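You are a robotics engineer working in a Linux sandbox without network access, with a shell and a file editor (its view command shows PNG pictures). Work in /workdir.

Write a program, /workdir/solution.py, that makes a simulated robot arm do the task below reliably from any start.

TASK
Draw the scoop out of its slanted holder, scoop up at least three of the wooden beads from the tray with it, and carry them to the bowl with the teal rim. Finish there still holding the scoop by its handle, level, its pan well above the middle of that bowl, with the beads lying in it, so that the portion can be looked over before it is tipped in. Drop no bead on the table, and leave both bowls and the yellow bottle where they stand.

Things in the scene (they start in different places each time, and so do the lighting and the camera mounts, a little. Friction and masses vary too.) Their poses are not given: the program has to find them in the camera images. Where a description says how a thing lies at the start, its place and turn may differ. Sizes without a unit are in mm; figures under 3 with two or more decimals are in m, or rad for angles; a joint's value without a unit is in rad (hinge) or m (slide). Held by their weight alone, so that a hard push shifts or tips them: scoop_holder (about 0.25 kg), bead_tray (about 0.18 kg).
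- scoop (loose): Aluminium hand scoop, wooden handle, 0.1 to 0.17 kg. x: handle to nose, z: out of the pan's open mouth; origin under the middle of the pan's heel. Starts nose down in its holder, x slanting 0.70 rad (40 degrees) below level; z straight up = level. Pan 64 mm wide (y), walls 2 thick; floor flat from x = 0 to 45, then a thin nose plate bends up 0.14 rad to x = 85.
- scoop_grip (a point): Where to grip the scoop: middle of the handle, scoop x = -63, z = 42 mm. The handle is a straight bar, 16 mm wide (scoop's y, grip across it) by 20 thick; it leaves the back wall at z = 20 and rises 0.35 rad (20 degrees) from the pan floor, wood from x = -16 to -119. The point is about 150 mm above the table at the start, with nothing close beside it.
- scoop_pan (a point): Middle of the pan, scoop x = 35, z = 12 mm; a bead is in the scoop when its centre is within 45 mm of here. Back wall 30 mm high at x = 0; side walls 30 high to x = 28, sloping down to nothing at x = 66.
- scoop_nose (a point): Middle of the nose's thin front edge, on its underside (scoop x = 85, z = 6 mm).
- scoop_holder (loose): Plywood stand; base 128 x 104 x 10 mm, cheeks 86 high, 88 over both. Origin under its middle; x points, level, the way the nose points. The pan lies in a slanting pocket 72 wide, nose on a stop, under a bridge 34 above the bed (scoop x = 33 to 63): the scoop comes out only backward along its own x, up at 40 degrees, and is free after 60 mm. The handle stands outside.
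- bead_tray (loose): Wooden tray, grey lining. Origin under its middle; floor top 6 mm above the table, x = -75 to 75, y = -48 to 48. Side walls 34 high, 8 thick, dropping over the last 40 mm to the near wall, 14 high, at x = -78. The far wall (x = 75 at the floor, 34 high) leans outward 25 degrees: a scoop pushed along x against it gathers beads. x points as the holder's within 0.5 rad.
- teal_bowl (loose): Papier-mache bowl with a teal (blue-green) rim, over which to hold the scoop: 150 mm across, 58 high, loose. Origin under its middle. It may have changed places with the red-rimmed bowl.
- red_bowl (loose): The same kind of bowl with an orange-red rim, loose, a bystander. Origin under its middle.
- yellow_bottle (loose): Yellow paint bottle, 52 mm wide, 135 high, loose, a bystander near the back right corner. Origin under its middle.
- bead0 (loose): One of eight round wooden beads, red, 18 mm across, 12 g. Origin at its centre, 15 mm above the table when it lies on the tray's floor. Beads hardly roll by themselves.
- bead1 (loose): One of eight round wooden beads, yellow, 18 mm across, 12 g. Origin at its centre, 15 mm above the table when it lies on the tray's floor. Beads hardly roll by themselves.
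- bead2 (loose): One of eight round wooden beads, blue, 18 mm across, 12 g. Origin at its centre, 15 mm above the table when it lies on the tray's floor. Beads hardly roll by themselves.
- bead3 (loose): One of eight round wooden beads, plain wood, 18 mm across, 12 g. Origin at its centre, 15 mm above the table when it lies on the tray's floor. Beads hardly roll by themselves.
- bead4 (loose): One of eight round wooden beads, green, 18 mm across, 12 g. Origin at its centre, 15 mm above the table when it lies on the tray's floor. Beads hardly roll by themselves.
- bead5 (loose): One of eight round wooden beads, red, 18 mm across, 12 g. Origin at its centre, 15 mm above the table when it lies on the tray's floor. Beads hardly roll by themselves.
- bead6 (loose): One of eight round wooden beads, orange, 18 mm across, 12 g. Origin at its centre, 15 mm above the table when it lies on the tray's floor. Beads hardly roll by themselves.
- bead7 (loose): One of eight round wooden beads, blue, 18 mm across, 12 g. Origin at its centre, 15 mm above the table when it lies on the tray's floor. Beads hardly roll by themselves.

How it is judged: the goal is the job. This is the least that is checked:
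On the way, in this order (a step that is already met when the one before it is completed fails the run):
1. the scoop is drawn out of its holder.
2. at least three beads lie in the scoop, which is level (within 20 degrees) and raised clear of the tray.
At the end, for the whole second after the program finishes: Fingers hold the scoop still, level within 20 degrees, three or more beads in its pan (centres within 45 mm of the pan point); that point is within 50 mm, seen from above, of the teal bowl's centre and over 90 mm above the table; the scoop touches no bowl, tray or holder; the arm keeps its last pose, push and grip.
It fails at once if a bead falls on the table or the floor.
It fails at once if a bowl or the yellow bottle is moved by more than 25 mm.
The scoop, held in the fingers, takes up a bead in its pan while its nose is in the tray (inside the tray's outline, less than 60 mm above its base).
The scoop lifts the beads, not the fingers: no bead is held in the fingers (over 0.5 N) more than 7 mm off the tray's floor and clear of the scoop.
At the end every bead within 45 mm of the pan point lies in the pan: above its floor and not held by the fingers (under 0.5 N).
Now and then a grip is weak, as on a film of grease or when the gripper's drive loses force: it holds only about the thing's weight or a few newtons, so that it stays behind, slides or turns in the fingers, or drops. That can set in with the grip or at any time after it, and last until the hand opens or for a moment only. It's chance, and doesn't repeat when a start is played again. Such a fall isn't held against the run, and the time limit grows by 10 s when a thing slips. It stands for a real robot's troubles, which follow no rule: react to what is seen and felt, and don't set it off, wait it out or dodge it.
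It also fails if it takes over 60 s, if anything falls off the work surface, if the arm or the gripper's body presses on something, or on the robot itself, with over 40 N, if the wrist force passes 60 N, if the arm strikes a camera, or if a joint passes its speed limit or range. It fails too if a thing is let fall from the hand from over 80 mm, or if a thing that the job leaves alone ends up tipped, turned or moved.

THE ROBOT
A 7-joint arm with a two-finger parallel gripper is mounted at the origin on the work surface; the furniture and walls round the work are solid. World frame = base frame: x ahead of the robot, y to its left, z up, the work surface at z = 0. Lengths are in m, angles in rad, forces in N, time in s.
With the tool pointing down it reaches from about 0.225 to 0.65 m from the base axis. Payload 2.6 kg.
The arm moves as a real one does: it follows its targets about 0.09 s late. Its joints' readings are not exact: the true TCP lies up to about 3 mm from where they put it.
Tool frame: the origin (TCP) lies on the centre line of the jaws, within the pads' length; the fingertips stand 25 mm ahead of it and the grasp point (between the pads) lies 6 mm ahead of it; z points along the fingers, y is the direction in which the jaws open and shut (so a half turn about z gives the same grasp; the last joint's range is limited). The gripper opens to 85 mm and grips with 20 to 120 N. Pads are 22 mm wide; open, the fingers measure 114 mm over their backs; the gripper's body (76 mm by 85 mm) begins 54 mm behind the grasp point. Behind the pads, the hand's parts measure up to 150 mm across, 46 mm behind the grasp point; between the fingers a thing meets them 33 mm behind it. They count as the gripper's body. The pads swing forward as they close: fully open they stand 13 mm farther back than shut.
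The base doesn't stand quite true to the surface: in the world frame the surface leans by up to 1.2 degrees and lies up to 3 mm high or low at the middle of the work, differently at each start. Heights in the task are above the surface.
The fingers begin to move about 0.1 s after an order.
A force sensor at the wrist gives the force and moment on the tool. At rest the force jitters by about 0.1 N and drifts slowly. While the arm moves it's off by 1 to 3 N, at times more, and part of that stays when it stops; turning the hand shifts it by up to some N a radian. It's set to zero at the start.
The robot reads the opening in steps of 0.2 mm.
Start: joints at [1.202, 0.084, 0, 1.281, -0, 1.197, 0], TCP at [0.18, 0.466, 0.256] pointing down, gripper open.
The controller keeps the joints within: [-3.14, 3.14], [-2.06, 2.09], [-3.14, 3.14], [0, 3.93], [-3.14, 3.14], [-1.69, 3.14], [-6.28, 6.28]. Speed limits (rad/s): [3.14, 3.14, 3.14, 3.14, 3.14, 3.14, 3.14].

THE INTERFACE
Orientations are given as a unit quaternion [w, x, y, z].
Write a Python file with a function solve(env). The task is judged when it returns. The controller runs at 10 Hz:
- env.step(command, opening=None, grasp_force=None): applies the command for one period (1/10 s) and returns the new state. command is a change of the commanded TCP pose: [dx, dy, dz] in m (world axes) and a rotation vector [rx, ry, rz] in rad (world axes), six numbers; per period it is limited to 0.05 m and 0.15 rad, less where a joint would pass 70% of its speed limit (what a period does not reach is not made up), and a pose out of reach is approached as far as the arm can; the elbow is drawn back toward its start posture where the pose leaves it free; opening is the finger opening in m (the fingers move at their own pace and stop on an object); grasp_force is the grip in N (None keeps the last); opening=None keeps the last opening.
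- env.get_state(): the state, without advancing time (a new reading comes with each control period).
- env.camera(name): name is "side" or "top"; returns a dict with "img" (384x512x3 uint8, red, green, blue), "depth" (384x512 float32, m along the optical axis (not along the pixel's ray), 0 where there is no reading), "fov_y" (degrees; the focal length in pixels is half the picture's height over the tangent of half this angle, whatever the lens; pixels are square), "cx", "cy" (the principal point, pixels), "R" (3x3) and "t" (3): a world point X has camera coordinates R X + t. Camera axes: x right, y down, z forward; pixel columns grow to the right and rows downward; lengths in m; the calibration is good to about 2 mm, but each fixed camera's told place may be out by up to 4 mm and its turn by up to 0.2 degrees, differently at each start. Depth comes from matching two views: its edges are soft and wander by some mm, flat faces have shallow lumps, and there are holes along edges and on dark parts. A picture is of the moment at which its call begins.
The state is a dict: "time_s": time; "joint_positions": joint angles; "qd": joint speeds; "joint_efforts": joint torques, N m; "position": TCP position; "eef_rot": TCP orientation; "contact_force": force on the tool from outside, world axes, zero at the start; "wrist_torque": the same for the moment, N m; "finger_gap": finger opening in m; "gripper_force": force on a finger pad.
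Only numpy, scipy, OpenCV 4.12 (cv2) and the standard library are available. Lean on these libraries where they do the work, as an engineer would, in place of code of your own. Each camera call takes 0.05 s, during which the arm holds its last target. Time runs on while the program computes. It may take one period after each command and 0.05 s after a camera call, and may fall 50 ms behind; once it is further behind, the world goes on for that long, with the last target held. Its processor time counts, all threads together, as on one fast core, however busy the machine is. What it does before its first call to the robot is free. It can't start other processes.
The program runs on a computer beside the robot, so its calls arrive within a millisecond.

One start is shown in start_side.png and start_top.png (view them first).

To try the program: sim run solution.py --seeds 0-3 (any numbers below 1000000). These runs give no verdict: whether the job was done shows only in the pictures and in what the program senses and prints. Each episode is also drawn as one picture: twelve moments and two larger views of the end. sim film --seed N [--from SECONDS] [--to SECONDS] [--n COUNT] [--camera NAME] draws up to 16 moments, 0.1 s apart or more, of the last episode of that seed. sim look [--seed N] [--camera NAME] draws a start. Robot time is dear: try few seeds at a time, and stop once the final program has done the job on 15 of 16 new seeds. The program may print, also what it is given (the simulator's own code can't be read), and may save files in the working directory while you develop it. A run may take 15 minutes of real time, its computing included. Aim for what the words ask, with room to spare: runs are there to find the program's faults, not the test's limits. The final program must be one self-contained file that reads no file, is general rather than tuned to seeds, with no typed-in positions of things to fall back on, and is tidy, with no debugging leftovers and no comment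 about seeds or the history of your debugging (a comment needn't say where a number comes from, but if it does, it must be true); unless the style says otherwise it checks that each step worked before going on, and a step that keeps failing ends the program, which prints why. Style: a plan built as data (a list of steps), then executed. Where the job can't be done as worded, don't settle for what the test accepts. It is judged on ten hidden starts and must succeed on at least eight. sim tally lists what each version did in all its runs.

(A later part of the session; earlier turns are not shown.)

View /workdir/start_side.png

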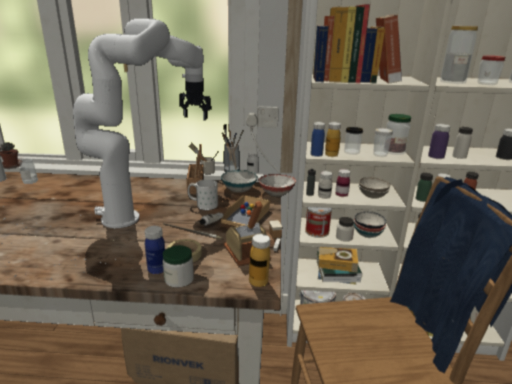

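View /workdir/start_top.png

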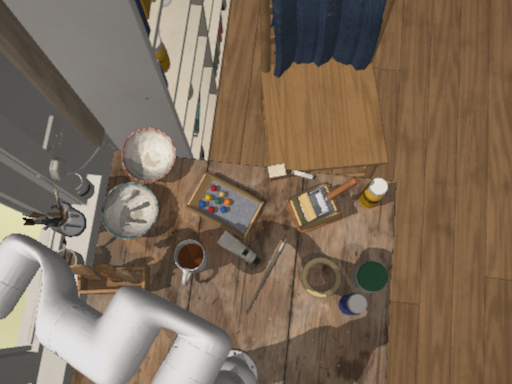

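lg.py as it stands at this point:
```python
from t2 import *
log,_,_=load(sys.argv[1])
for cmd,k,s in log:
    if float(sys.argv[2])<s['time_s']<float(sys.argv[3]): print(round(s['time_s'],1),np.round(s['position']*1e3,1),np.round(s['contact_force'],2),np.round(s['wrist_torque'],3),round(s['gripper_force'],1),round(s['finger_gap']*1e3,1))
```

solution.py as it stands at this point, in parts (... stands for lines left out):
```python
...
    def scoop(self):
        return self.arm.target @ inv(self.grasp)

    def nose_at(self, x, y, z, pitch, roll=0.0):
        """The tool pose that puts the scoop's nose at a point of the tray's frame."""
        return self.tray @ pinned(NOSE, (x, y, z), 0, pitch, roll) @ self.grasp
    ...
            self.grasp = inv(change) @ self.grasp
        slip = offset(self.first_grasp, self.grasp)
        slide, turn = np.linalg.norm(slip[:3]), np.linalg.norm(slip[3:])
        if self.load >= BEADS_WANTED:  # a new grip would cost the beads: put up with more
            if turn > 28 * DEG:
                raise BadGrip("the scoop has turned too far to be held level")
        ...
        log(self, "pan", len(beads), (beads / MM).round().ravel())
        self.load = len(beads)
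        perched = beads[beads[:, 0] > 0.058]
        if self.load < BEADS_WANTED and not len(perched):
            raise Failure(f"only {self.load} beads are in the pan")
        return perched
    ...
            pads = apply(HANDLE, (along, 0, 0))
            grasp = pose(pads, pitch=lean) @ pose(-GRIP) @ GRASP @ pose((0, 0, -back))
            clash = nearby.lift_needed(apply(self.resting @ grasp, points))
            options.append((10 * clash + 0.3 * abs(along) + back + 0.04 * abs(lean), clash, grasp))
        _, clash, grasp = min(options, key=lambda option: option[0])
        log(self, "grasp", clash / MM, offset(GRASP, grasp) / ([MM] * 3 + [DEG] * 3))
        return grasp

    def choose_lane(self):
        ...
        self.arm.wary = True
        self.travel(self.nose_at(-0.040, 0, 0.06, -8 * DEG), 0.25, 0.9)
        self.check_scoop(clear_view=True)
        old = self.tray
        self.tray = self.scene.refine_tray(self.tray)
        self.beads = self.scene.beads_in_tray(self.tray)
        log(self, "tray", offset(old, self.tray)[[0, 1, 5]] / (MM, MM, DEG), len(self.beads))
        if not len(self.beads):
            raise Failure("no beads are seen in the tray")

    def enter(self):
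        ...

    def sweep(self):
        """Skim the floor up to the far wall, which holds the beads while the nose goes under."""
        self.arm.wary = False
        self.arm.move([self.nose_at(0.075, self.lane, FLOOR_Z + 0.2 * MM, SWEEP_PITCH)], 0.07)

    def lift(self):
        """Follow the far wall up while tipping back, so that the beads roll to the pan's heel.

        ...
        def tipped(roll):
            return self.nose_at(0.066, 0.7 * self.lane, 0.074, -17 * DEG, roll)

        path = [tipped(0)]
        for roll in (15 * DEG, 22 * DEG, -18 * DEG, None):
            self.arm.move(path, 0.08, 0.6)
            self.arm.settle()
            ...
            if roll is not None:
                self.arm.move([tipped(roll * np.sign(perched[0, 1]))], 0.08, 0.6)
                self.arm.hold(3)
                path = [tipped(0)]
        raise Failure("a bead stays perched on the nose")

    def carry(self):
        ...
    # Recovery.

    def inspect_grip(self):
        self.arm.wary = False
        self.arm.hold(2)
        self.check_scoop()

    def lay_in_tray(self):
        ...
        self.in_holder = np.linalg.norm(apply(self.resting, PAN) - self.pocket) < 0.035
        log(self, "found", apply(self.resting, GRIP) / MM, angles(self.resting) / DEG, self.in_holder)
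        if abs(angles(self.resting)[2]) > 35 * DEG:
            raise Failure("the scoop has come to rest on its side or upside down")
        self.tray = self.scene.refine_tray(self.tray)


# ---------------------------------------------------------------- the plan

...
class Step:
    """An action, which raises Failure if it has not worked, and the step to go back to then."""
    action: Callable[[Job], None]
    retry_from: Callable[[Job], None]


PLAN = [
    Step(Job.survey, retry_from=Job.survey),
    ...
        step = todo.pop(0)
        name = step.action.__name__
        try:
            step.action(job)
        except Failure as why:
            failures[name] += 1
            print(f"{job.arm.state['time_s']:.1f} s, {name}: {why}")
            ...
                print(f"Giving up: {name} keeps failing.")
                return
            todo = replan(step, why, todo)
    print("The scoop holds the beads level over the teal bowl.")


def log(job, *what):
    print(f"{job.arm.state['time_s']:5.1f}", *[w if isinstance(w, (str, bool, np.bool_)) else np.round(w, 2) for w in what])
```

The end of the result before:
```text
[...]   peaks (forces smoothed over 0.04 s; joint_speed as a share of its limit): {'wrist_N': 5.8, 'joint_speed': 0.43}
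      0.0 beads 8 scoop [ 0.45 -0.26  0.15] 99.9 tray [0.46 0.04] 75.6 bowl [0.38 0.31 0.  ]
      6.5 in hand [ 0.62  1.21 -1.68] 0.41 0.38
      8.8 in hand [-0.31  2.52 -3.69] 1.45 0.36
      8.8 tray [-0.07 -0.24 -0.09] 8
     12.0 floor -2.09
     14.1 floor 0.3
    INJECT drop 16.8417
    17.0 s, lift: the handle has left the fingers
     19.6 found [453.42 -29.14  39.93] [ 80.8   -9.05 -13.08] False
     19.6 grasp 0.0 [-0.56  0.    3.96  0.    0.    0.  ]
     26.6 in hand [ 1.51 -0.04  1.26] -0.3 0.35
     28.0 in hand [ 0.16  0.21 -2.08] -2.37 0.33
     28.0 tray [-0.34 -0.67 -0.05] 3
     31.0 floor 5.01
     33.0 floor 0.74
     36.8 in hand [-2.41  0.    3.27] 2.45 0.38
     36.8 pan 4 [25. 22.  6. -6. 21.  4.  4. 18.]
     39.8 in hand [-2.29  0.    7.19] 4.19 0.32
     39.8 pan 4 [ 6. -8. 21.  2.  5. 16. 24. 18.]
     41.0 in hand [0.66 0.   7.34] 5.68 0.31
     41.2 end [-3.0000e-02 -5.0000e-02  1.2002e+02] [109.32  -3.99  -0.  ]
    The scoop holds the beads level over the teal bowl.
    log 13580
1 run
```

```bash
cd /workdir; python3 lg.py 72717 8.5 13.5; sim film --seed 27 --from 9.6 --to 12.4 --n 4 --camera side; python3 - <<'E'
import cv2,glob,os,numpy as np
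f=max(glob.glob('pics/part*'),key=os.path.getmtime); im=cv2.imread(f); t=[im[r*450:(r+1)*450,c*600:(c+1)*600] for r in (0,1) for c in (0,1)]
cv2.imwrite('a.png',np.hstack([cv2.resize(x[170:320,230:340],None,fx=4,fy=4,interpolation=cv2.INTER_CUBIC) for x in t]))
E
```

View /workdir/a.png

```text
8.5 [ 446.7 -117.6  100.1] [-0.12  0.87 -1.19] [-0.096 -0.017 -0.004] 3.8 16.0
8.6 [ 449.8 -109.2   94.1] [ 0.66  1.38 -1.29] [-0.059 -0.021  0.004] 3.5 16.0
8.7 [ 450.2 -108.4   93.5] [-0.03  1.05 -0.82] [-0.026  0.005  0.037] 3.5 16.0
9.0 [ 450.  -108.7   95.4] [-0.32  1.07 -2.62] [-0.135 -0.038  0.014] 3.4 16.0
9.1 [ 449.7 -108.5  103.5] [-1.19  1.57 -2.82] [-0.119  0.009  0.01 ] 3.4 16.0
9.2 [ 451.  -106.6  117.2] [ 0.12 -0.1  -2.04] [-0.18   0.009  0.003] 3.5 16.0
9.3 [454.5 -94.8 129.4] [-0.74  0.99 -1.86] [-0.199  0.008  0.019] 3.5 16.0
9.4 [459.2 -76.6 139.7] [-0.38  2.11  0.17] [-0.114 -0.     0.009] 3.5 16.0
9.5 [463.7 -58.6 146.2] [-0.12  1.57 -1.27] [-0.067 -0.011 -0.013] 3.5 16.0
9.6 [467.  -46.2 149.4] [-0.4  -0.48  0.86] [-0.469  0.137  0.07 ] 4.1 16.0
9.7 [468.2 -41.4 150.2] [-0.74 -0.4   2.52] [-0.505  0.188  0.059] 4.3 16.0
9.8 [468.2 -41.4 150.2] [-0.91 -0.78  1.84] [-0.214  0.209  0.079] 4.6 16.0
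10.2 [468.2 -41.5 150.1] [-0.81 -0.54  1.92] [-0.278  0.212  0.09 ] 4.7 16.0
10.2 [468.1 -40.2 150.4] [-0.76 -2.3   1.98] [-0.601  0.188  0.074] 4.1 16.0
10.3 [468.2 -36.8 151.3] [-0.4  -2.22  2.48] [-0.63   0.236  0.084] 4.3 16.0
10.4 [468.3 -31.6 152.7] [-1.47 -2.27  3.84] [-0.68   0.335  0.104] 4.4 16.0
10.6 [468.3 -25.  154.2] [-0.8  -2.63  3.88] [-0.643  0.34   0.085] 4.1 16.0
10.7 [468.2 -17.6 155.8] [-1.43 -3.01  4.61] [-0.657  0.513  0.13 ] 4.0 16.0
10.8 [468.  -10.  157.3] [-1.96 -1.67  4.07] [-0.564  0.52   0.118] 3.5 16.0
10.8 [467.9  -2.7 158.6] [-1.42 -1.73  3.41] [-0.521  0.476  0.104] 3.1 16.0
10.9 [467.7   3.8 159.7] [-1.84 -0.44  2.27] [-0.419  0.411  0.083] 2.6 16.0
11.1 [467.6   8.9 160.6] [-0.98 -0.41  1.18] [-0.334  0.343  0.061] 2.1 16.0
11.2 [467.5  12.1 161.1] [-1.29 -0.2   1.67] [-0.284  0.307  0.038] 1.7 16.0
11.2 [467.6  13.1 161.3] [-1.29  0.23  1.92] [-0.235  0.341  0.053] 1.9 16.0
11.3 [467.8  11.8 160.7] [-0.81  0.73  2.26] [0.021 0.258 0.024] 1.6 16.0
11.4 [468.    8.3 158.8] [-0.83  0.86  1.92] [-0.033  0.227  0.012] 1.6 16.0
11.6 [468.4   3.2 155.8] [-0.76 -0.12  1.28] [-0.104  0.007 -0.008] 1.2 16.0
11.7 [468.6  -3.2 151.6] [-0.56 -0.66  1.17] [-0.077  0.014  0.001] 0.7 16.0
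11.8 [468.9 -10.4 146.3] [0.02 0.92 0.54] [ 0.032  0.02  -0.003] 0.0 16.0
11.8 [469.1 -18.  139.9] [0.05 1.24 0.67] [ 0.041  0.003 -0.006] 0.0 16.0
11.9 [469.4 -25.8 132.6] [ 0.2   0.97 -0.16] [0.073 0.017 0.005] 0.0 16.0
12.1 [469.8 -33.9 124.5] [1.29 1.69 0.16] [ 0.12   0.007 -0.002] 0.0 16.0
12.2 [470.2 -40.1 115.8] [-0.02  0.98  0.45] [ 0.097  0.019 -0.008] 0.0 16.0
12.2 [470.1 -38.4 106.4] [-0.84  0.56  0.57] [0.101 0.007 0.008] 0.0 16.0
12.3 [469.9 -31.7  97.3] [0.64 0.94 0.18] [0.104 0.008 0.002] 0.0 16.0
12.4 [469.8 -26.4  89.1] [0.74 1.84 0.39] [0.061 0.005 0.012] 0.0 16.0
12.6 [469.8 -25.4  82. ] [0.52 0.79 0.2 ] [ 0.033 -0.004  0.002] 0.0 16.0
12.7 [469.9 -26.6  76.3] [ 0.49 -0.06 -0.77] [-0.01   0.018 -0.008] 0.0 16.0
12.8 [470.1 -28.3  72.2] [ 0.26  1.09 -0.18] [-0.025 -0.007 -0.002] 0.0 16.0
12.8 [470.2 -29.8  69.7] [0.11 0.3  0.49] [-0.032  0.005  0.008] 0.0 16.0
12.9 [470.3 -30.5  68.8] [0.01 0.94 0.52] [-0.019  0.013 -0.002] 0.0 16.0
13.1 [470.3 -30.3  68.8] [0.   0.76 0.29] [-0.022 -0.01  -0.016] 0.0 29.1
13.2 [470.4 -30.2  68.9] [ 0.26  0.6  -0.02] [-0.031 -0.005 -0.01 ] 0.0 41.8
13.2 [470.4 -30.1  68.9] [0.34 0.91 0.21] [-0.02  -0.006  0.004] 0.0 42.0
13.3 [470.2 -30.2  69.6] [ 0.66  1.19 -0.46] [-0.039  0.004  0.   ] 0.0 42.0
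13.4 [469.7 -30.9  74.3] [-0.47  1.28 -0.15] [-0.022  0.002  0.011] 0.0 42.0
picture: /workdir/pics/part_7_27.png
```

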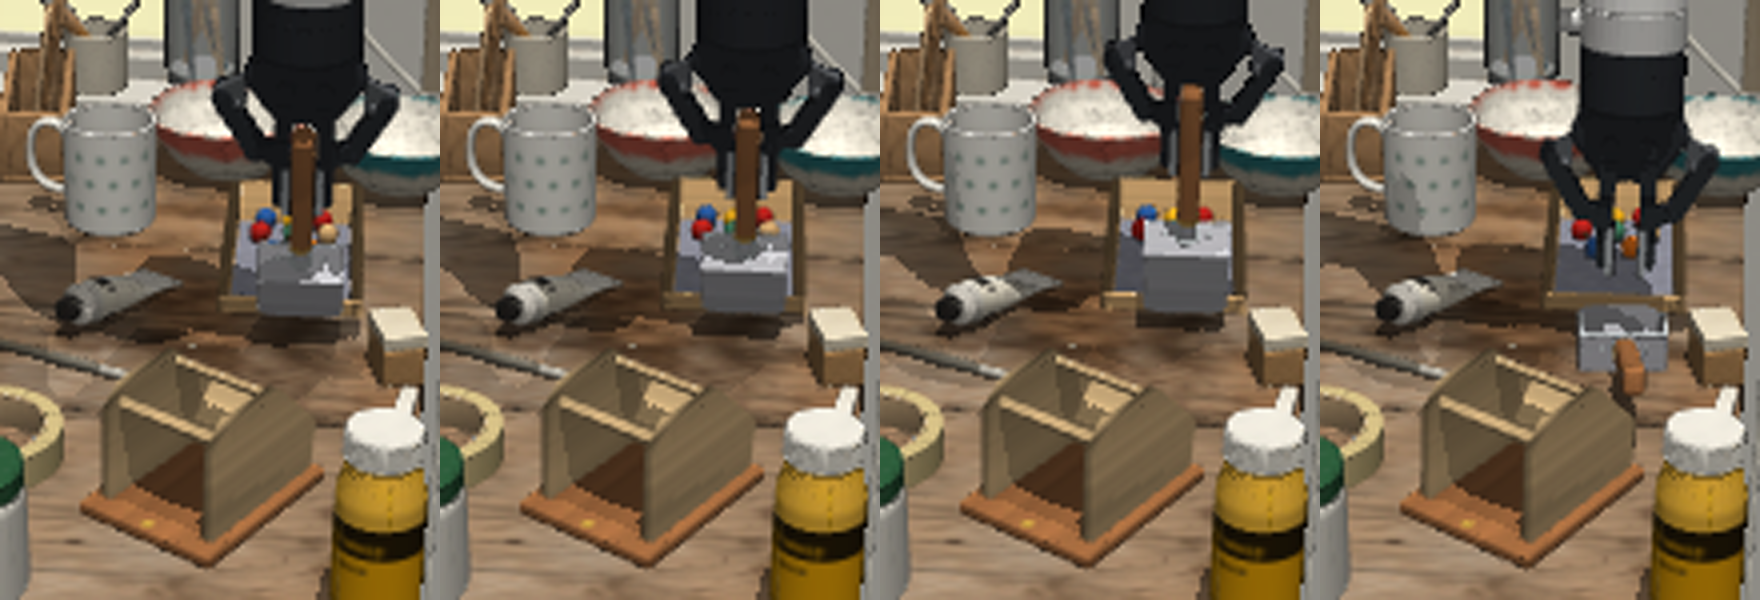

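```bash
cd /workdir; cp solution.py sol_logged.py; python3 - <<'E'
import re
s=open('solution.py').read()
def rep(a,b):
    global s
    assert s.count(a)==1,(s.count(a),a); s=s.replace(a,b)
s=s[:s.index("\n\ndef log(job")]
s=re.sub(r"^ +log\(self.*\n","",s,flags=re.M)
rep("        old = self.tray\n","")
rep('''            options.append((10 * clash + 0.3 * abs(along) + back + 0.04 * abs(lean), clash, grasp))
        _, clash, grasp = min(options, key=lambda option: option[0])
        return grasp
''','''            options.append((10 * clash + 0.3 * abs(along) + back + 0.04 * abs(lean), grasp))
        return min(options, key=lambda option: option[0])[1]
''')
rep('''upside down")
        self.tray = self.scene.refine_tray(self.tray)
''','''upside down")
        self.load = len(self.scene.beads_in_pan(self.resting))
        self.tray = self.scene.refine_tray(self.tray)
''')
rep('''        raise Failure("a bead stays''','''        self.load = len(perched)  # the rest is no portion to carry: scoop afresh
        raise Failure("a bead stays''')
rep('''        path = [tipped(0)]
        for roll in (15 * DEG, 22 * DEG, -18 * DEG, None):
            self.arm.move(path, 0.08, 0.6)
''','''        self.arm.wary = False
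        for roll in (15 * DEG, 22 * DEG, -18 * DEG, None):
            self.arm.move([tipped(0)], 0.08, 0.6)
''')
rep("                path = [tipped(0)]\n","")
rep('''        if not len(self.beads):
''','''        if self.load + len(self.beads) == 0:
''')
rep('''        if self.load >= BEADS_WANTED:  #''','''        if not self.needs_beads():  #''')
rep('''    def nose_at(''','''    def needs_beads(self):
        return self.load < BEADS_WANTED

    def nose_at(''')
rep("if self.load < BEADS_WANTED and not len(perched):","if self.needs_beads() and not len(perched):")
rep('''    retry_from: Callable[[Job], None]
''','''    retry_from: Callable[[Job], None]
    only_if: Callable[[Job], bool] = lambda job: True
''')
for n in ('enter','sweep','lift'):
    rep(f"Step(Job.{n}, retry_from=Job.bring_to_tray)",f"Step(Job.{n}, retry_from=Job.bring_to_tray, only_if=Job.needs_beads)")
rep("            step.action(job)\n","            if step.only_if(job):\n                step.action(job)\n")
rep('''print("The scoop holds the beads level over the teal bowl.")''','''print(f"Done: the scoop is level over the teal bowl with {job.load} beads seen in its pan.")''')
open('solution.py','w').write(s)
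E
awk 'length>100{print FNR": "length}' solution.py; cat solution.py | sed -n '300,900p'
```

```text
129: 102
157: 102
494: 101
529: 101
600: 103
803: 102
873: 101
914: 102
            pixels, depth = view.project(world)
            seen = sample(view.depth, pixels, order=0)
            behind = np.where(seen > 0, seen - depth + radius, 0.010)
            match = sample(material, pixels, order=0) * np.exp(-(behind / 0.018) ** 2)
            score += (match - 0.3 * (1 - match) * (behind > -0.012)).mean(1)
    return score / (2 * len(views))


# ---------------------------------------------------------------- the scene

class HeightMap:
    """How high things stand on the table, grown sideways and upward by a margin."""

    CELL = 5 * MM
    SIZE = 400

    def __init__(self, points, margin):
        heights = np.zeros((self.SIZE, self.SIZE))
        np.maximum.at(heights, self.cells(points), points[:, 2])
        width = 2 * int(0.8 * margin / self.CELL) + 1
        disc = cv2.getStructuringElement(cv2.MORPH_ELLIPSE, (width, width))
        self.heights = cv2.dilate(heights, disc) + margin

    def cells(self, points):
        index = points[:, :2] / self.CELL + self.SIZE / 2
        return tuple(np.clip(index, 0, self.SIZE - 1).astype(int).T)

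    def lift_needed(self, points):
        """How far world points must rise to be clear of everything."""
        return max(0.0, (self.heights[self.cells(points)] - points[:, 2]).max())


class Scene:
    """What the two cameras tell about the table and the things on it."""

    def __init__(self, env):
        self.env = env
        self.top, self.side = self.views = [View(env, name, 3) for name in ("top", "side")]
        planes, middles, self.table_chroma = zip(*map(fit_table, self.views))
        middle = middles[0][:2]
        heights = np.array(planes) @ np.r_[middle, 1]
        # The surface is known to lie near z = 0, which counts as a third measurement.
        height = heights.sum() / 3
        slope = np.mean(planes, 0)
        self.table = pose((*middle, height), pitch=-slope[0], roll=slope[1])
        self.shifts = np.array([(0, 0, height - h) for h in heights])
        for view, shift, chroma in zip(self.views, self.shifts, self.table_chroma):
            view.calibrate(shift, chroma)
        self.first_top = self.top

    def look(self):
        self.top, self.side = self.views = [View(self.env, name, 1) for name in ("top", "side")]
        for view, shift, chroma in zip(self.views, self.shifts, self.table_chroma):
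            view.calibrate(shift, chroma)

    def table_cloud(self):
        """The top camera's points in the table's frame, and which of them the arm can reach."""
        cloud = self.top.cloud()
        return apply(inv(self.table), cloud), in_reach(cloud)

    def search_scoop(self, frame, middle, extent, pan_points=PAN_POINTS, stiffness=0.0):
        """The scoop_poses parameters within middle +- extent that match best, and their support.

        `stiffness` is the cost of the squared distance of the grip point from the middle.
        """
        def cost(p):
            support = scoop_support(self.views, scoop_poses(frame, p.T), pan_points)
            return stiffness * ((p.T - middle)[:, :3] ** 2).sum(1) - support

        best = optimize.differential_evolution(
            cost, optimize.Bounds(middle - extent, middle + extent), x0=middle, popsize=25,
            maxiter=25, strategy="randtobest1bin", vectorized=True, updating="deferred",
            polish=False, rng=0)
        return best.x, -best.fun

    def refine_scoop(self, views, frame, guess, spread, pan_outline=True):
        """Sharpen scoop_poses parameters with the outlines and the depth of the pan's floor.

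        Returns them, and how far the side camera sees the scoop from where the top one does.
        """
        def place(p, view):
            T = scoop_poses(frame, (guess + p[:6])[None])[0]
            if view is self.side:
                T[:2, 3] += p[6:]
            return T

        def outlines(p):
            handle = [silhouette(v, v.wood, place(p, v), HANDLE_CORNERS) for v in views]
            return handle + [silhouette(v, v.grey, place(p, v), PAN_CORNERS)
                             for v in views if pan_outline]

        pixels, depth = self.top.project(apply(place(np.zeros(8), self.top), PAN_FLOOR))
        seen = sample(self.top.depth, pixels, order=0)
        bare = (np.abs(seen - depth) < 0.012) & (sample(self.top.grey, pixels) > 0.7)

        def depth_gaps(p):
            depth = self.top.project(apply(place(p, self.top), PAN_FLOOR))[1]
            return (depth - seen)[bare] / 0.008

        p = fit_edges(outlines, place, np.r_[spread, 0.004, 0.004], depth_gaps)
        return guess + p[:6], np.r_[p[6:], 0]

    def handle_places(self, where):
        """The middles, in the table's frame, of handle-coloured patches that pass where(cloud)."""
        cloud, reachable = self.table_cloud()
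        return [np.median(cloud[blob], 0)
                for blob in blobs(reachable & where(cloud) & (self.top.wood > 0.5), 12)]

    def find_seated_scoop(self, leeway=0.0):
        """The scoop in its holder, up to `leeway` off its usual height, or None if there is none.

        Returns its pose and how far the side camera sees it from where the top one does.
        """
        places = self.handle_places(lambda c: np.abs(c[..., 2] - HOLDER_GRIP_HEIGHT) < 0.045)
        extent = np.array([0.025, 0.025, leeway, np.pi, 0, 0])
        found = [self.search_scoop(self.table, np.r_[x, y, HOLDER_GRIP_HEIGHT, 0, HOLDER_PITCH, 0],
                                   extent) for x, y, _ in places]
        guess, support = max(found, key=lambda f: f[1], default=(None, 0))
        if support < 0.15:
            return None
        params, mismatch = self.refine_scoop(self.views, self.table, guess,
                                             [0.01, 0.01, leeway / 4 + 1e-5, 0.2, 1e-4, 1e-4])
        return scoop_poses(self.table, params[None])[0], mismatch

    def align_cameras(self, mismatch):
        """Bring the two cameras to agree; returns how far that moves the top camera's picture."""
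        shared = mismatch * (0.5, 0, 0)  # the side camera looks along y, so it has a say in x only
        for i, shift in enumerate((shared, shared - mismatch)):
            self.shifts[i] += shift
            self.views[i].origin += shift
        return pose(shared)

    def find_loose_scoop(self, last):
        """The pose of the scoop where it lies: near `last`, or wherever it has fallen."""
        changed = np.abs(self.top.tint - self.first_top.tint).max(-1) > 0.1
        places = self.handle_places(lambda c: changed & (c[..., 2] > 0.004) & (c[..., 2] < 0.22))
        last = inv(self.table) @ last
        found = [self.search_scoop(self.table, np.r_[apply(last, GRIP), angles(last)],
                                   np.array([0.03, 0.03, 0.03, 0.3, 0.5, 0.2]))]
        for place in places:
            for roll in (0, np.pi / 2, np.pi, -np.pi / 2):
                found.append(self.search_scoop(self.table, np.r_[place, 0, 0.1, roll],
                                               np.array([0.03, 0.03, 0.02, np.pi, 0.7, 0.3])))
        guess, support = max(found, key=lambda f: f[1])
        if support < 0.2:
            raise Failure("the scoop is not in sight")
        # The pan may lie on the tray's lining, which is as grey: its outline is no guide.
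        params, _ = self.refine_scoop(self.views, self.table, guess,
                                      [0.01, 0.01, 0.005, 0.2, 0.1, 0.1], pan_outline=False)
        if abs(params[5]) < 10 * DEG:  # it stands on its flat underside
            params[5] = 0
        return scoop_poses(self.table, params[None])[0]

    def find_scoop_in_hand(self, expected, loaded, from_above):
        """How the held scoop differs from `expected`: scoop_poses parameters, and their support."""
        frame = expected @ pose(GRIP)
        params, support = self.search_scoop(
            frame, np.zeros(6), np.array([0.06, 0 if loaded else 0.008, 0.03, 0, 1.3, 0]),
            LOADED_PAN_POINTS if loaded else PAN_POINTS, stiffness=150.0)
        if not loaded:
            views, spread_z = ([self.top], 1e-5) if from_above else (self.views, 0.005)
            spread = [0.01, 0.01, spread_z, 1e-4, 0.1, 1e-4]
            return self.refine_scoop(views, frame, params, spread)[0], support
        # The borders of beads would be taken for the scoop's: go by the nose plate's depth.
        plate = PAN_FLOOR[(PAN_FLOOR[:, 0] > 0.05) & (np.abs(PAN_FLOOR[:, 1]) < 0.02)]
        pixels, depth = self.top.project(apply(scoop_poses(frame, params[None])[0], plate))
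        lower = sample(self.top.depth, pixels, order=0) - depth
        if np.any(np.abs(lower) < 0.015):
            params[4] += np.median(lower[np.abs(lower) < 0.015]) / (plate[:, 0].mean() - GRIP[0])
        return params, support

    def find_tray(self):
        cloud, reachable = self.table_cloud()
        height = cloud[..., 2]
        lining = reachable & (self.top.grey > 0.7) & (np.abs(height - FLOOR_Z) < 0.012)
        candidates = []
        for blob in blobs(lining, 400):
            flat = self.top.on_plane(blob, self.table, FLOOR_Z)[:, :2]
            centre, size, turn = cv2.minAreaRect(flat.astype(np.float32))
            yaw = (turn + (90 if size[1] > size[0] else 0)) * DEG
            candidates.append((np.hypot(max(size) - 0.145, min(size) - 0.088), centre, yaw))
        if not candidates or min(candidates)[0] > 0.03:
            raise Failure("the tray's grey lining is not in sight")
        _, centre, yaw = min(candidates)

        def end_wall_height(turn):
            local = apply(inv(pose((*centre, 0), turn)), cloud)
            return np.mean(height[(np.abs(local[..., 0] - 0.085) < 0.008)
                                  & (np.abs(local[..., 1]) < 0.04)])

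        return self.refine_tray(self.table @ pose((*centre, 0),
                                                  max((yaw, yaw + np.pi), key=end_wall_height)))

    def refine_tray(self, guess):
        """The tray's pose from the borders of its lining, which stops 4 mm short of the far wall."""
        def place(p, _view=None):
            return guess @ pose((p[0], p[1], 0), p[2])

        def outlines(p):
            # Where the camera looks over a wall, that wall's top edge bounds the lining.
            eye = apply(inv(place(p)), self.top.origin) / MM
            near_z = 14 if eye[0] < -75 else 6
            segments = [((-75, -40, near_z), (-75, 40, near_z)), ((71, -40, 6), (71, 40, 6))]
            for y in (-48, 48):
                z = 34 if eye[1] / y > 1 else 6
                segments.append(((-35, y, z), (65, y, z)))
            return [along_edges(self.top, self.top.grey, place(p), np.array(segments) * MM,
                                np.zeros(3))]

        return place(fit_edges(outlines, place, np.array([0.01, 0.01, 0.1])))

    def find_teal_bowl(self):
        """The middle of the teal bowl, at the table's height."""
        cell = 2 * MM
        axis = np.arange(-0.5, 0.5, cell)
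        # The rim is a thin line with less red in it than what lies on either side.
        red_green = np.ascontiguousarray(self.top.tint[..., 0])
        dips = cv2.morphologyEx(red_green, cv2.MORPH_BLACKHAT, np.ones((5, 5)))
        teal = np.clip(dips / 0.15, 0, 1) * (red_green < -0.25)
        radius = np.hypot(*np.mgrid[-40:41, -40:41]) * cell
        ring = (np.abs(radius - BOWL_RADIUS + cell) < cell).astype(np.float32)
        score = cv2.filter2D(self.top.rectify(teal, self.table, axis, axis, BOWL_HEIGHT), -1,
                             ring / ring.sum())
        if score.max() < 0.2:
            raise Failure("no teal rim is in sight")
        i, j = np.unravel_index(score.argmax(), score.shape)
        return apply(self.table, (axis[i], axis[j], 0))

    def find_beads(self, frame, floor, x_range, half_width):
        """The x, y in `frame` of the beads on a grey floor at z = floor, within the given bounds."""
        xs = np.arange(x_range[0], x_range[1], MM)
        ys = np.arange(-half_width, half_width, MM)
        tint = self.top.rectify(self.top.tint, frame, xs, ys, floor + BEAD_RADIUS)
        height = apply(inv(frame), self.top.cloud())[..., 2].astype(np.float32)
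        on_floor = ~(self.top.rectify(height, frame, xs, ys, floor + BEAD_RADIUS) < floor - 0.02)
        if not on_floor.any():
            return np.empty((0, 2))
        # A bead is a disc of one colour that is not the floor's.
        colour = tint - np.median(tint[on_floor], 0)
        strength = np.linalg.norm(colour, axis=2, keepdims=True)
        hue = colour / np.maximum(strength, 0.35) * (strength > 0.2) * on_floor[..., None]
        disc = (np.hypot(*np.mgrid[-7:8, -7:8]) <= 7).astype(np.float32)
        score = np.linalg.norm(cv2.filter2D(hue, -1, disc / disc.sum(),
                                            borderType=cv2.BORDER_CONSTANT), axis=2)
        beads = []
        while score.max() > 0.7:
            i, j = np.unravel_index(score.argmax(), score.shape)
            beads.append((xs[i], ys[j]))
            cv2.circle(score, (int(j), int(i)), 15, 0, -1)
        return np.reshape(beads, (-1, 2))

    def beads_in_tray(self, tray):
        return self.find_beads(tray, FLOOR_Z, (-0.073, 0.072), 0.045)

    def beads_in_pan(self, scoop):
        beads = self.find_beads(scoop, 2 * MM, (-0.003, 0.088), 0.039)
        half_width = 0.0345 - 0.6 * np.maximum(beads[:, 0] - 0.070, 0)  # the nose's corners are cut
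        return beads[np.abs(beads[:, 1]) < half_width]

    def obstacles(self, scoop, margin):
        """A height map of all that the top camera sees, but for the scoop's handle."""
        points = self.top.cloud().reshape(-1, 3)
        points = points[(points[:, 0] > 0.1) & (points[:, 2] < 0.6)]
        from_handle = np.abs(apply(inv(scoop @ HANDLE), points))
        beside = (from_handle > (0.07 + margin, 0.017 + margin / 2, 0.03 + margin / 2)).any(1)
        return HeightMap(points[beside], margin)


# ---------------------------------------------------------------- the arm

class Arm:
    """Smooth, force-guarded moves of the tool, with a watch on the grip."""

    def __init__(self, env):
        self.env = env
        self.state = env.get_state()
        self.target = self.pose
        self.holding = False  # stop if the handle leaves the fingers
        self.wary = False  # stop too if the grip weakens

    @property
    def pose(self):
        T = pose(self.state["position"])
        T[:3, :3] = Rotation.from_quat(np.roll(self.state["eef_rot"], -1)).as_matrix()
        return T

    @property
    def force(self):
        return np.asarray(self.state["contact_force"])

    @property
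    def on_handle(self):
        return 11 * MM < self.state["finger_gap"] < 19 * MM

    @property
    def firm(self):
        return self.state["gripper_force"] > 0.85 * GRIP_FORCE

    def step(self, target=None, **fingers):
        change = np.zeros(6) if target is None else offset(self.target, target)
        change /= max(1, np.linalg.norm(change[:3]) / MAX_SHIFT, np.linalg.norm(change[3:]) / MAX_TURN)
        self.state = self.env.step(change, **fingers)
        self.target = moved(self.target, change)
        if self.holding and not self.on_handle:
            raise BadGrip("the handle has left the fingers")
        if self.holding and self.wary and not self.firm:
            raise Slip("the grip has weakened")

    def hold(self, periods, **fingers):
        """Stay still; returns the mean force over that time."""
        forces = []
        for _ in range(periods):
            self.step(**fingers)
            forces.append(self.force)
        return np.mean(forces, 0)

    def settle(self):
        """Come to rest in free air, and make up what the controller did not follow."""
        goal = self.target
        for _ in range(ATTEMPTS):
            self.hold(2)
            self.target = self.pose
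            error = offset(self.target, goal)
            if np.linalg.norm(error[:3]) < 2 * MM and np.linalg.norm(error[3:]) < 1 * DEG:
                return
            self.move([goal], 0.15)
        raise Failure("the arm does not get there")

    def move(self, waypoints, speed, spin=0.8, max_force=12.0, **fingers):
        """Pass through tool poses, starting and ending at rest, at the given top speeds."""
        start, force = self.target, self.force
        knots = np.array([offset(start, T) for T in (start, *waypoints)])
        legs = np.diff(knots, axis=0)
        times = np.r_[0, np.cumsum(1e-3 + np.maximum(np.linalg.norm(legs[:, :3], axis=1) / speed,
                                                     np.linalg.norm(legs[:, 3:], axis=1) / spin))]
        path = interpolate.PchipInterpolator(times, knots)
        periods = max(int(np.ceil(1.5 * times[-1] / PERIOD)), 2)
        trail = [self.pose] * 2
        for s in np.arange(1, periods + 1) / periods:
            trail.append(self.pose)
            self.step(moved(start, path(times[-1] * s * s * (3 - 2 * s))), **fingers)
            if np.linalg.norm(self.force - force) > max_force:
                self.step(trail[-2])
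                self.hold(2)
                raise Failure("something is in the way")

    def touch_down(self, depth, stride):
        """Sink until the scoop bears on something, then ease off until it only just touches."""
        free = self.hold(2)[2]
        for _ in range(int(depth / stride)):
            self.step(raised(self.target, -stride))
            if self.force[2] - free > 1.0:
                self.hold(1)
                load = self.hold(2)[2] - free
                if load > 0.6:
                    self.step(raised(self.target, load / NOSE_STIFFNESS))
                    return
        raise Failure("the nose meets nothing")


# ---------------------------------------------------------------- the steps

class Job:
    """The steps of the job, and what is known so far about the scene and the grip."""

    def __init__(self, env):
        self.env = env
        self.arm = Arm(env)
        self.scene = self.obstacles = self.tray = self.bowl = self.beads = None
        self.resting = None  # the scoop's pose when it was last out of the hand
        self.pocket = None  # where its pan lies in the holder
        self.in_holder = True
        self.load = 0  # how many beads are thought to be in the pan
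        self.grasp = GRASP  # the tool's pose in the scoop's frame
        self.first_grasp = GRASP  # the same, when the fingers closed
        self.lane = 0.0

    @property
    def scoop(self):
        return self.arm.target @ inv(self.grasp)

    def needs_beads(self):
        return self.load < BEADS_WANTED

    def nose_at(self, x, y, z, pitch, roll=0.0):
        """The tool pose that puts the scoop's nose at a point of the tray's frame."""
        return self.tray @ pinned(NOSE, (x, y, z), 0, pitch, roll) @ self.grasp

    def over_bowl(self, yaw, pitch):
        return pinned(PAN, self.bowl + (0, 0, SHOW_HEIGHT), yaw, pitch) @ self.grasp

    def lift_needed(self, tool):
        scoop = apply(tool @ inv(self.grasp), np.vstack([PAN_CORNERS, PAN_FLOOR, HANDLE_CORNERS,
                                                         HANDLE_POINTS]))
        return self.obstacles.lift_needed(np.vstack([scoop, apply(tool, HAND_POINTS)]))

    def travel(self, goal, speed, spin):
        """Take the held scoop to `goal`, or as low above it as is safe, over what lies between."""
        start = self.arm.target
        line = [moved(start, s * offset(start, goal)) for s in np.linspace(0, 1, 11)]
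        arch = np.array([T[2, 3] + self.lift_needed(T) for T in line])
        for _ in range(100):  # like a string pulled taut over the obstacles
            arch[1:-1] = np.maximum(arch[1:-1], (arch[:-2] + arch[2:]) / 2)
        if arch.max() > 0.4:
            raise Failure("there is no clear way for the scoop")
        self.arm.move([raised(T, z - T[2, 3]) for T, z in zip(line, arch)], speed, spin)
        self.arm.settle()

    def check_scoop(self, clear_view=False):
        """Look at the held scoop; returns whether it has moved in the fingers.

        Small differences correct the grasp only when the top camera has a clear view of the pan.
        """
        self.scene.look()
        params, support = self.scene.find_scoop_in_hand(self.arm.pose @ inv(self.grasp),
                                                        self.load > 0, clear_view)
        if support < 0.08:
            raise Failure("the scoop is not seen in the fingers")
        change = scoop_poses(pose(GRIP), params[None])[0]
        ahead, _, up = apply(change, NOSE) - NOSE
        slipped = np.hypot(ahead / 0.015, up / 0.012) > 1
        if slipped or (clear_view and not self.load):
            self.grasp = inv(change) @ self.grasp
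        slip = offset(self.first_grasp, self.grasp)
        slide, turn = np.linalg.norm(slip[:3]), np.linalg.norm(slip[3:])
        if not self.needs_beads():  # a new grip would cost the beads: put up with more
            if turn > 28 * DEG:
                raise BadGrip("the scoop has turned too far to be held level")
        elif turn > 16 * DEG or slide > 0.020:
            raise BadGrip("the scoop has slipped too far in the fingers")
        elif not self.arm.firm:
            raise BadGrip("the grip is weak")
        return slipped

    def check_load(self):
        """Make sure of the scoop's pose and of enough beads; returns those that lie on the nose."""
        if self.check_scoop():
            raise Slip("the scoop has moved in the fingers")
        beads = self.scene.beads_in_pan(self.scoop)
        self.load = len(beads)
        perched = beads[beads[:, 0] > 0.058]
        if self.needs_beads() and not len(perched):
            raise Failure(f"only {self.load} beads are in the pan")
        return perched

    def choose_grasp(self):
        """The grasp nearest the usual one that leaves the hand room beside a loose scoop."""
        nearby = self.scene.obstacles(self.resting, 3 * MM)
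        points = np.vstack([OPEN_FINGERS, HAND_POINTS[9:]])
        options = []
        for along, back, lean in grid(np.arange(-24, 25, 8) * MM, np.arange(0, 13, 4) * MM,
                                      np.array([-12, 0, 12]) * DEG):
            pads = apply(HANDLE, (along, 0, 0))
            grasp = pose(pads, pitch=lean) @ pose(-GRIP) @ GRASP @ pose((0, 0, -back))
            clash = nearby.lift_needed(apply(self.resting @ grasp, points))
            options.append((10 * clash + 0.3 * abs(along) + back + 0.04 * abs(lean), grasp))
        return min(options, key=lambda option: option[0])[1]

    def choose_lane(self):
        """Pick the side of the tray to sweep; returns the x at which the nose can come down."""
        x, y = self.beads.T
        ahead = x > -0.018

        def worth(lane):
            return np.sum(ahead & (np.abs(y - lane) < 0.030)) - 9 * np.sum(
                ~ahead & (np.abs(y - lane) < 0.041)), lane * y.sum()

        self.lane = max((-LANE_OFFSET, LANE_OFFSET), key=worth)
        return max(x[ahead].min(initial=0.02) - BEAD_RADIUS - 0.010, -0.032)

    def find_floor(self, depth, stride, tolerance):
        """Lower the nose onto the tray's floor and correct the grasp by where it is felt."""
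        self.arm.hold(1)
        self.arm.touch_down(depth, stride)
        error = apply(inv(self.tray) @ self.scoop, NOSE)[2] - FLOOR_Z
        if abs(error) > tolerance:
            raise Failure("the nose meets the floor at the wrong height")
        self.grasp = inv(raised(self.scoop, -error)) @ self.arm.target

    # The job itself.

    def survey(self):
        self.scene = Scene(self.env)
        seated = self.scene.find_seated_scoop()
        if seated is None:
            raise Failure("no scoop is seen standing in its holder")
        self.resting = self.scene.align_cameras(seated[1]) @ seated[0]
        self.pocket = apply(self.resting, PAN)
        self.tray = self.scene.find_tray()
        self.bowl = self.scene.find_teal_bowl()
        self.beads = self.scene.beads_in_tray(self.tray)
        self.obstacles = self.scene.obstacles(self.resting, CLEARANCE)
        if len(self.beads) < BEADS_WANTED:
            raise Failure("too few beads are seen in the tray")

    def reach(self):
        """Bring the open fingers round the handle, coming from well above the clutter."""
        self.grasp = GRASP if self.in_holder else self.choose_grasp()
        goal = self.resting @ self.grasp
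        before = goal @ pose((0, 0, -0.07))
        over = raised(before, 0.04)
        start = self.arm.target
        halfway = moved(start, 0.55 * offset(start, over))
        self.arm.move([raised(T, CRUISE_HEIGHT - T[2, 3]) for T in (start, halfway)] + [over, before],
                      0.45, 1.2, opening=OPENING if self.in_holder else NARROW_OPENING)
        self.arm.settle()
        self.arm.move([goal], 0.15 if self.in_holder else 0.04, max_force=6)
        self.arm.hold(1)
        if np.linalg.norm(offset(self.arm.pose, goal)[:3]) > 3 * MM:
            raise Failure("the hand does not reach the handle")

    def grip(self):
        self.arm.hold(6, opening=0.0, grasp_force=GRIP_FORCE)
        if not self.arm.on_handle or self.arm.state["finger_gap"] < 13.3 * MM:
            raise BadGrip("the pads have not closed squarely on the handle")
        if not self.arm.firm:
            self.arm.hold(4, opening=NARROW_OPENING)
            raise Failure("the grip is weak")
        self.arm.holding = True
        self.first_grasp = self.grasp

    def draw(self):
        """Pull the scoop back along its own axis, out of the holder; or lift it where it lies."""
        self.arm.wary = True
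        drawn = (self.resting @ pose((-DRAW_LENGTH, 0, 0)) if self.in_holder
                 else raised(self.resting, 0.04))
        self.arm.move([drawn @ self.grasp], 0.11)
        self.arm.hold(2)
        if self.check_scoop():
            raise Failure("the scoop has not followed the hand")
        self.in_holder = False

    def bring_to_tray(self):
        """Hold the scoop at the tray's near end, the hand leaning out of the top camera's way."""
        self.arm.wary = True
        self.travel(self.nose_at(-0.040, 0, 0.06, -8 * DEG), 0.25, 0.9)
        self.check_scoop(clear_view=True)
        self.tray = self.scene.refine_tray(self.tray)
        self.beads = self.scene.beads_in_tray(self.tray)
        if self.load + len(self.beads) == 0:
            raise Failure("no beads are seen in the tray")

    def enter(self):
        """Come down steeply behind the beads, then flatten out beside one of the side walls."""
        x = self.choose_lane()
        self.arm.move([self.nose_at(x, self.lane / 2, 0.05, 0.6 * ENTRY_PITCH),
                       self.nose_at(x, self.lane / 2, FLOOR_Z + 0.012, ENTRY_PITCH)], 0.15,
                      max_force=6)
        self.find_floor(0.024, 1.2 * MM, 0.008)
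        skim = FLOOR_Z + 2 * MM
        self.arm.move([self.nose_at(x + 0.004, self.lane, skim, ENTRY_PITCH),
                       self.nose_at(0.014, self.lane, skim, SWEEP_PITCH)], 0.07, 0.4)
        self.find_floor(0.007, 0.5 * MM, 0.004)

    def sweep(self):
        """Skim the floor up to the far wall, which holds the beads while the nose goes under."""
        self.arm.wary = False
        self.arm.move([self.nose_at(0.075, self.lane, FLOOR_Z + 0.2 * MM, SWEEP_PITCH)], 0.07)

    def lift(self):
        """Follow the far wall up while tipping back, so that the beads roll to the pan's heel.

        The scoop closes up to the side wall: a bead between the two would be carried over the top.
        """
        wall = np.sign(self.lane) * 16 * MM
        path = [(77, 12, 7), (81, 21, 1), (85, 32, -6), (84, 48, -13)]
        self.arm.move([self.nose_at(x * MM, wall, z * MM, pitch * DEG) for x, z, pitch in path],
                      0.06, 0.4)
        self.load = BEADS_WANTED

    def tip_back(self):
        """Stay over the tray until no bead is perched on the nose, where it could fall off.

        A bead caught on the tip of a side wall is rolled inward, or failing that shed into the tray.
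        """
        def tipped(roll):
            return self.nose_at(0.066, 0.7 * self.lane, 0.074, -17 * DEG, roll)

        self.arm.wary = False
        for roll in (15 * DEG, 22 * DEG, -18 * DEG, None):
            self.arm.move([tipped(0)], 0.08, 0.6)
            self.arm.settle()
            perched = self.check_load()
            if not len(perched):
                return
            if roll is not None:
                self.arm.move([tipped(roll * np.sign(perched[0, 1]))], 0.08, 0.6)
                self.arm.hold(3)
        self.load = len(perched)  # the rest is no portion to carry: scoop afresh
        raise Failure("a bead stays perched on the nose")

    def carry(self):
        """Come in across the camera's line of sight, as far as the furniture leaves room for."""
        across = np.arctan2(self.bowl[1], self.bowl[0]) + np.pi / 2
        goals = [self.over_bowl(yaw, CARRY_PITCH) for yaw in across - np.arange(20, 90, 5) * DEG]
        self.travel(min(goals, key=self.lift_needed), 0.16, 0.5)
        self.check_load()

    def show(self):
        """Level the scoop over the bowl and make sure that it has stayed put in the fingers."""
        self.arm.move([self.over_bowl(angles(self.scoop)[0], SHOW_PITCH)], 0.08, 0.3)
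```

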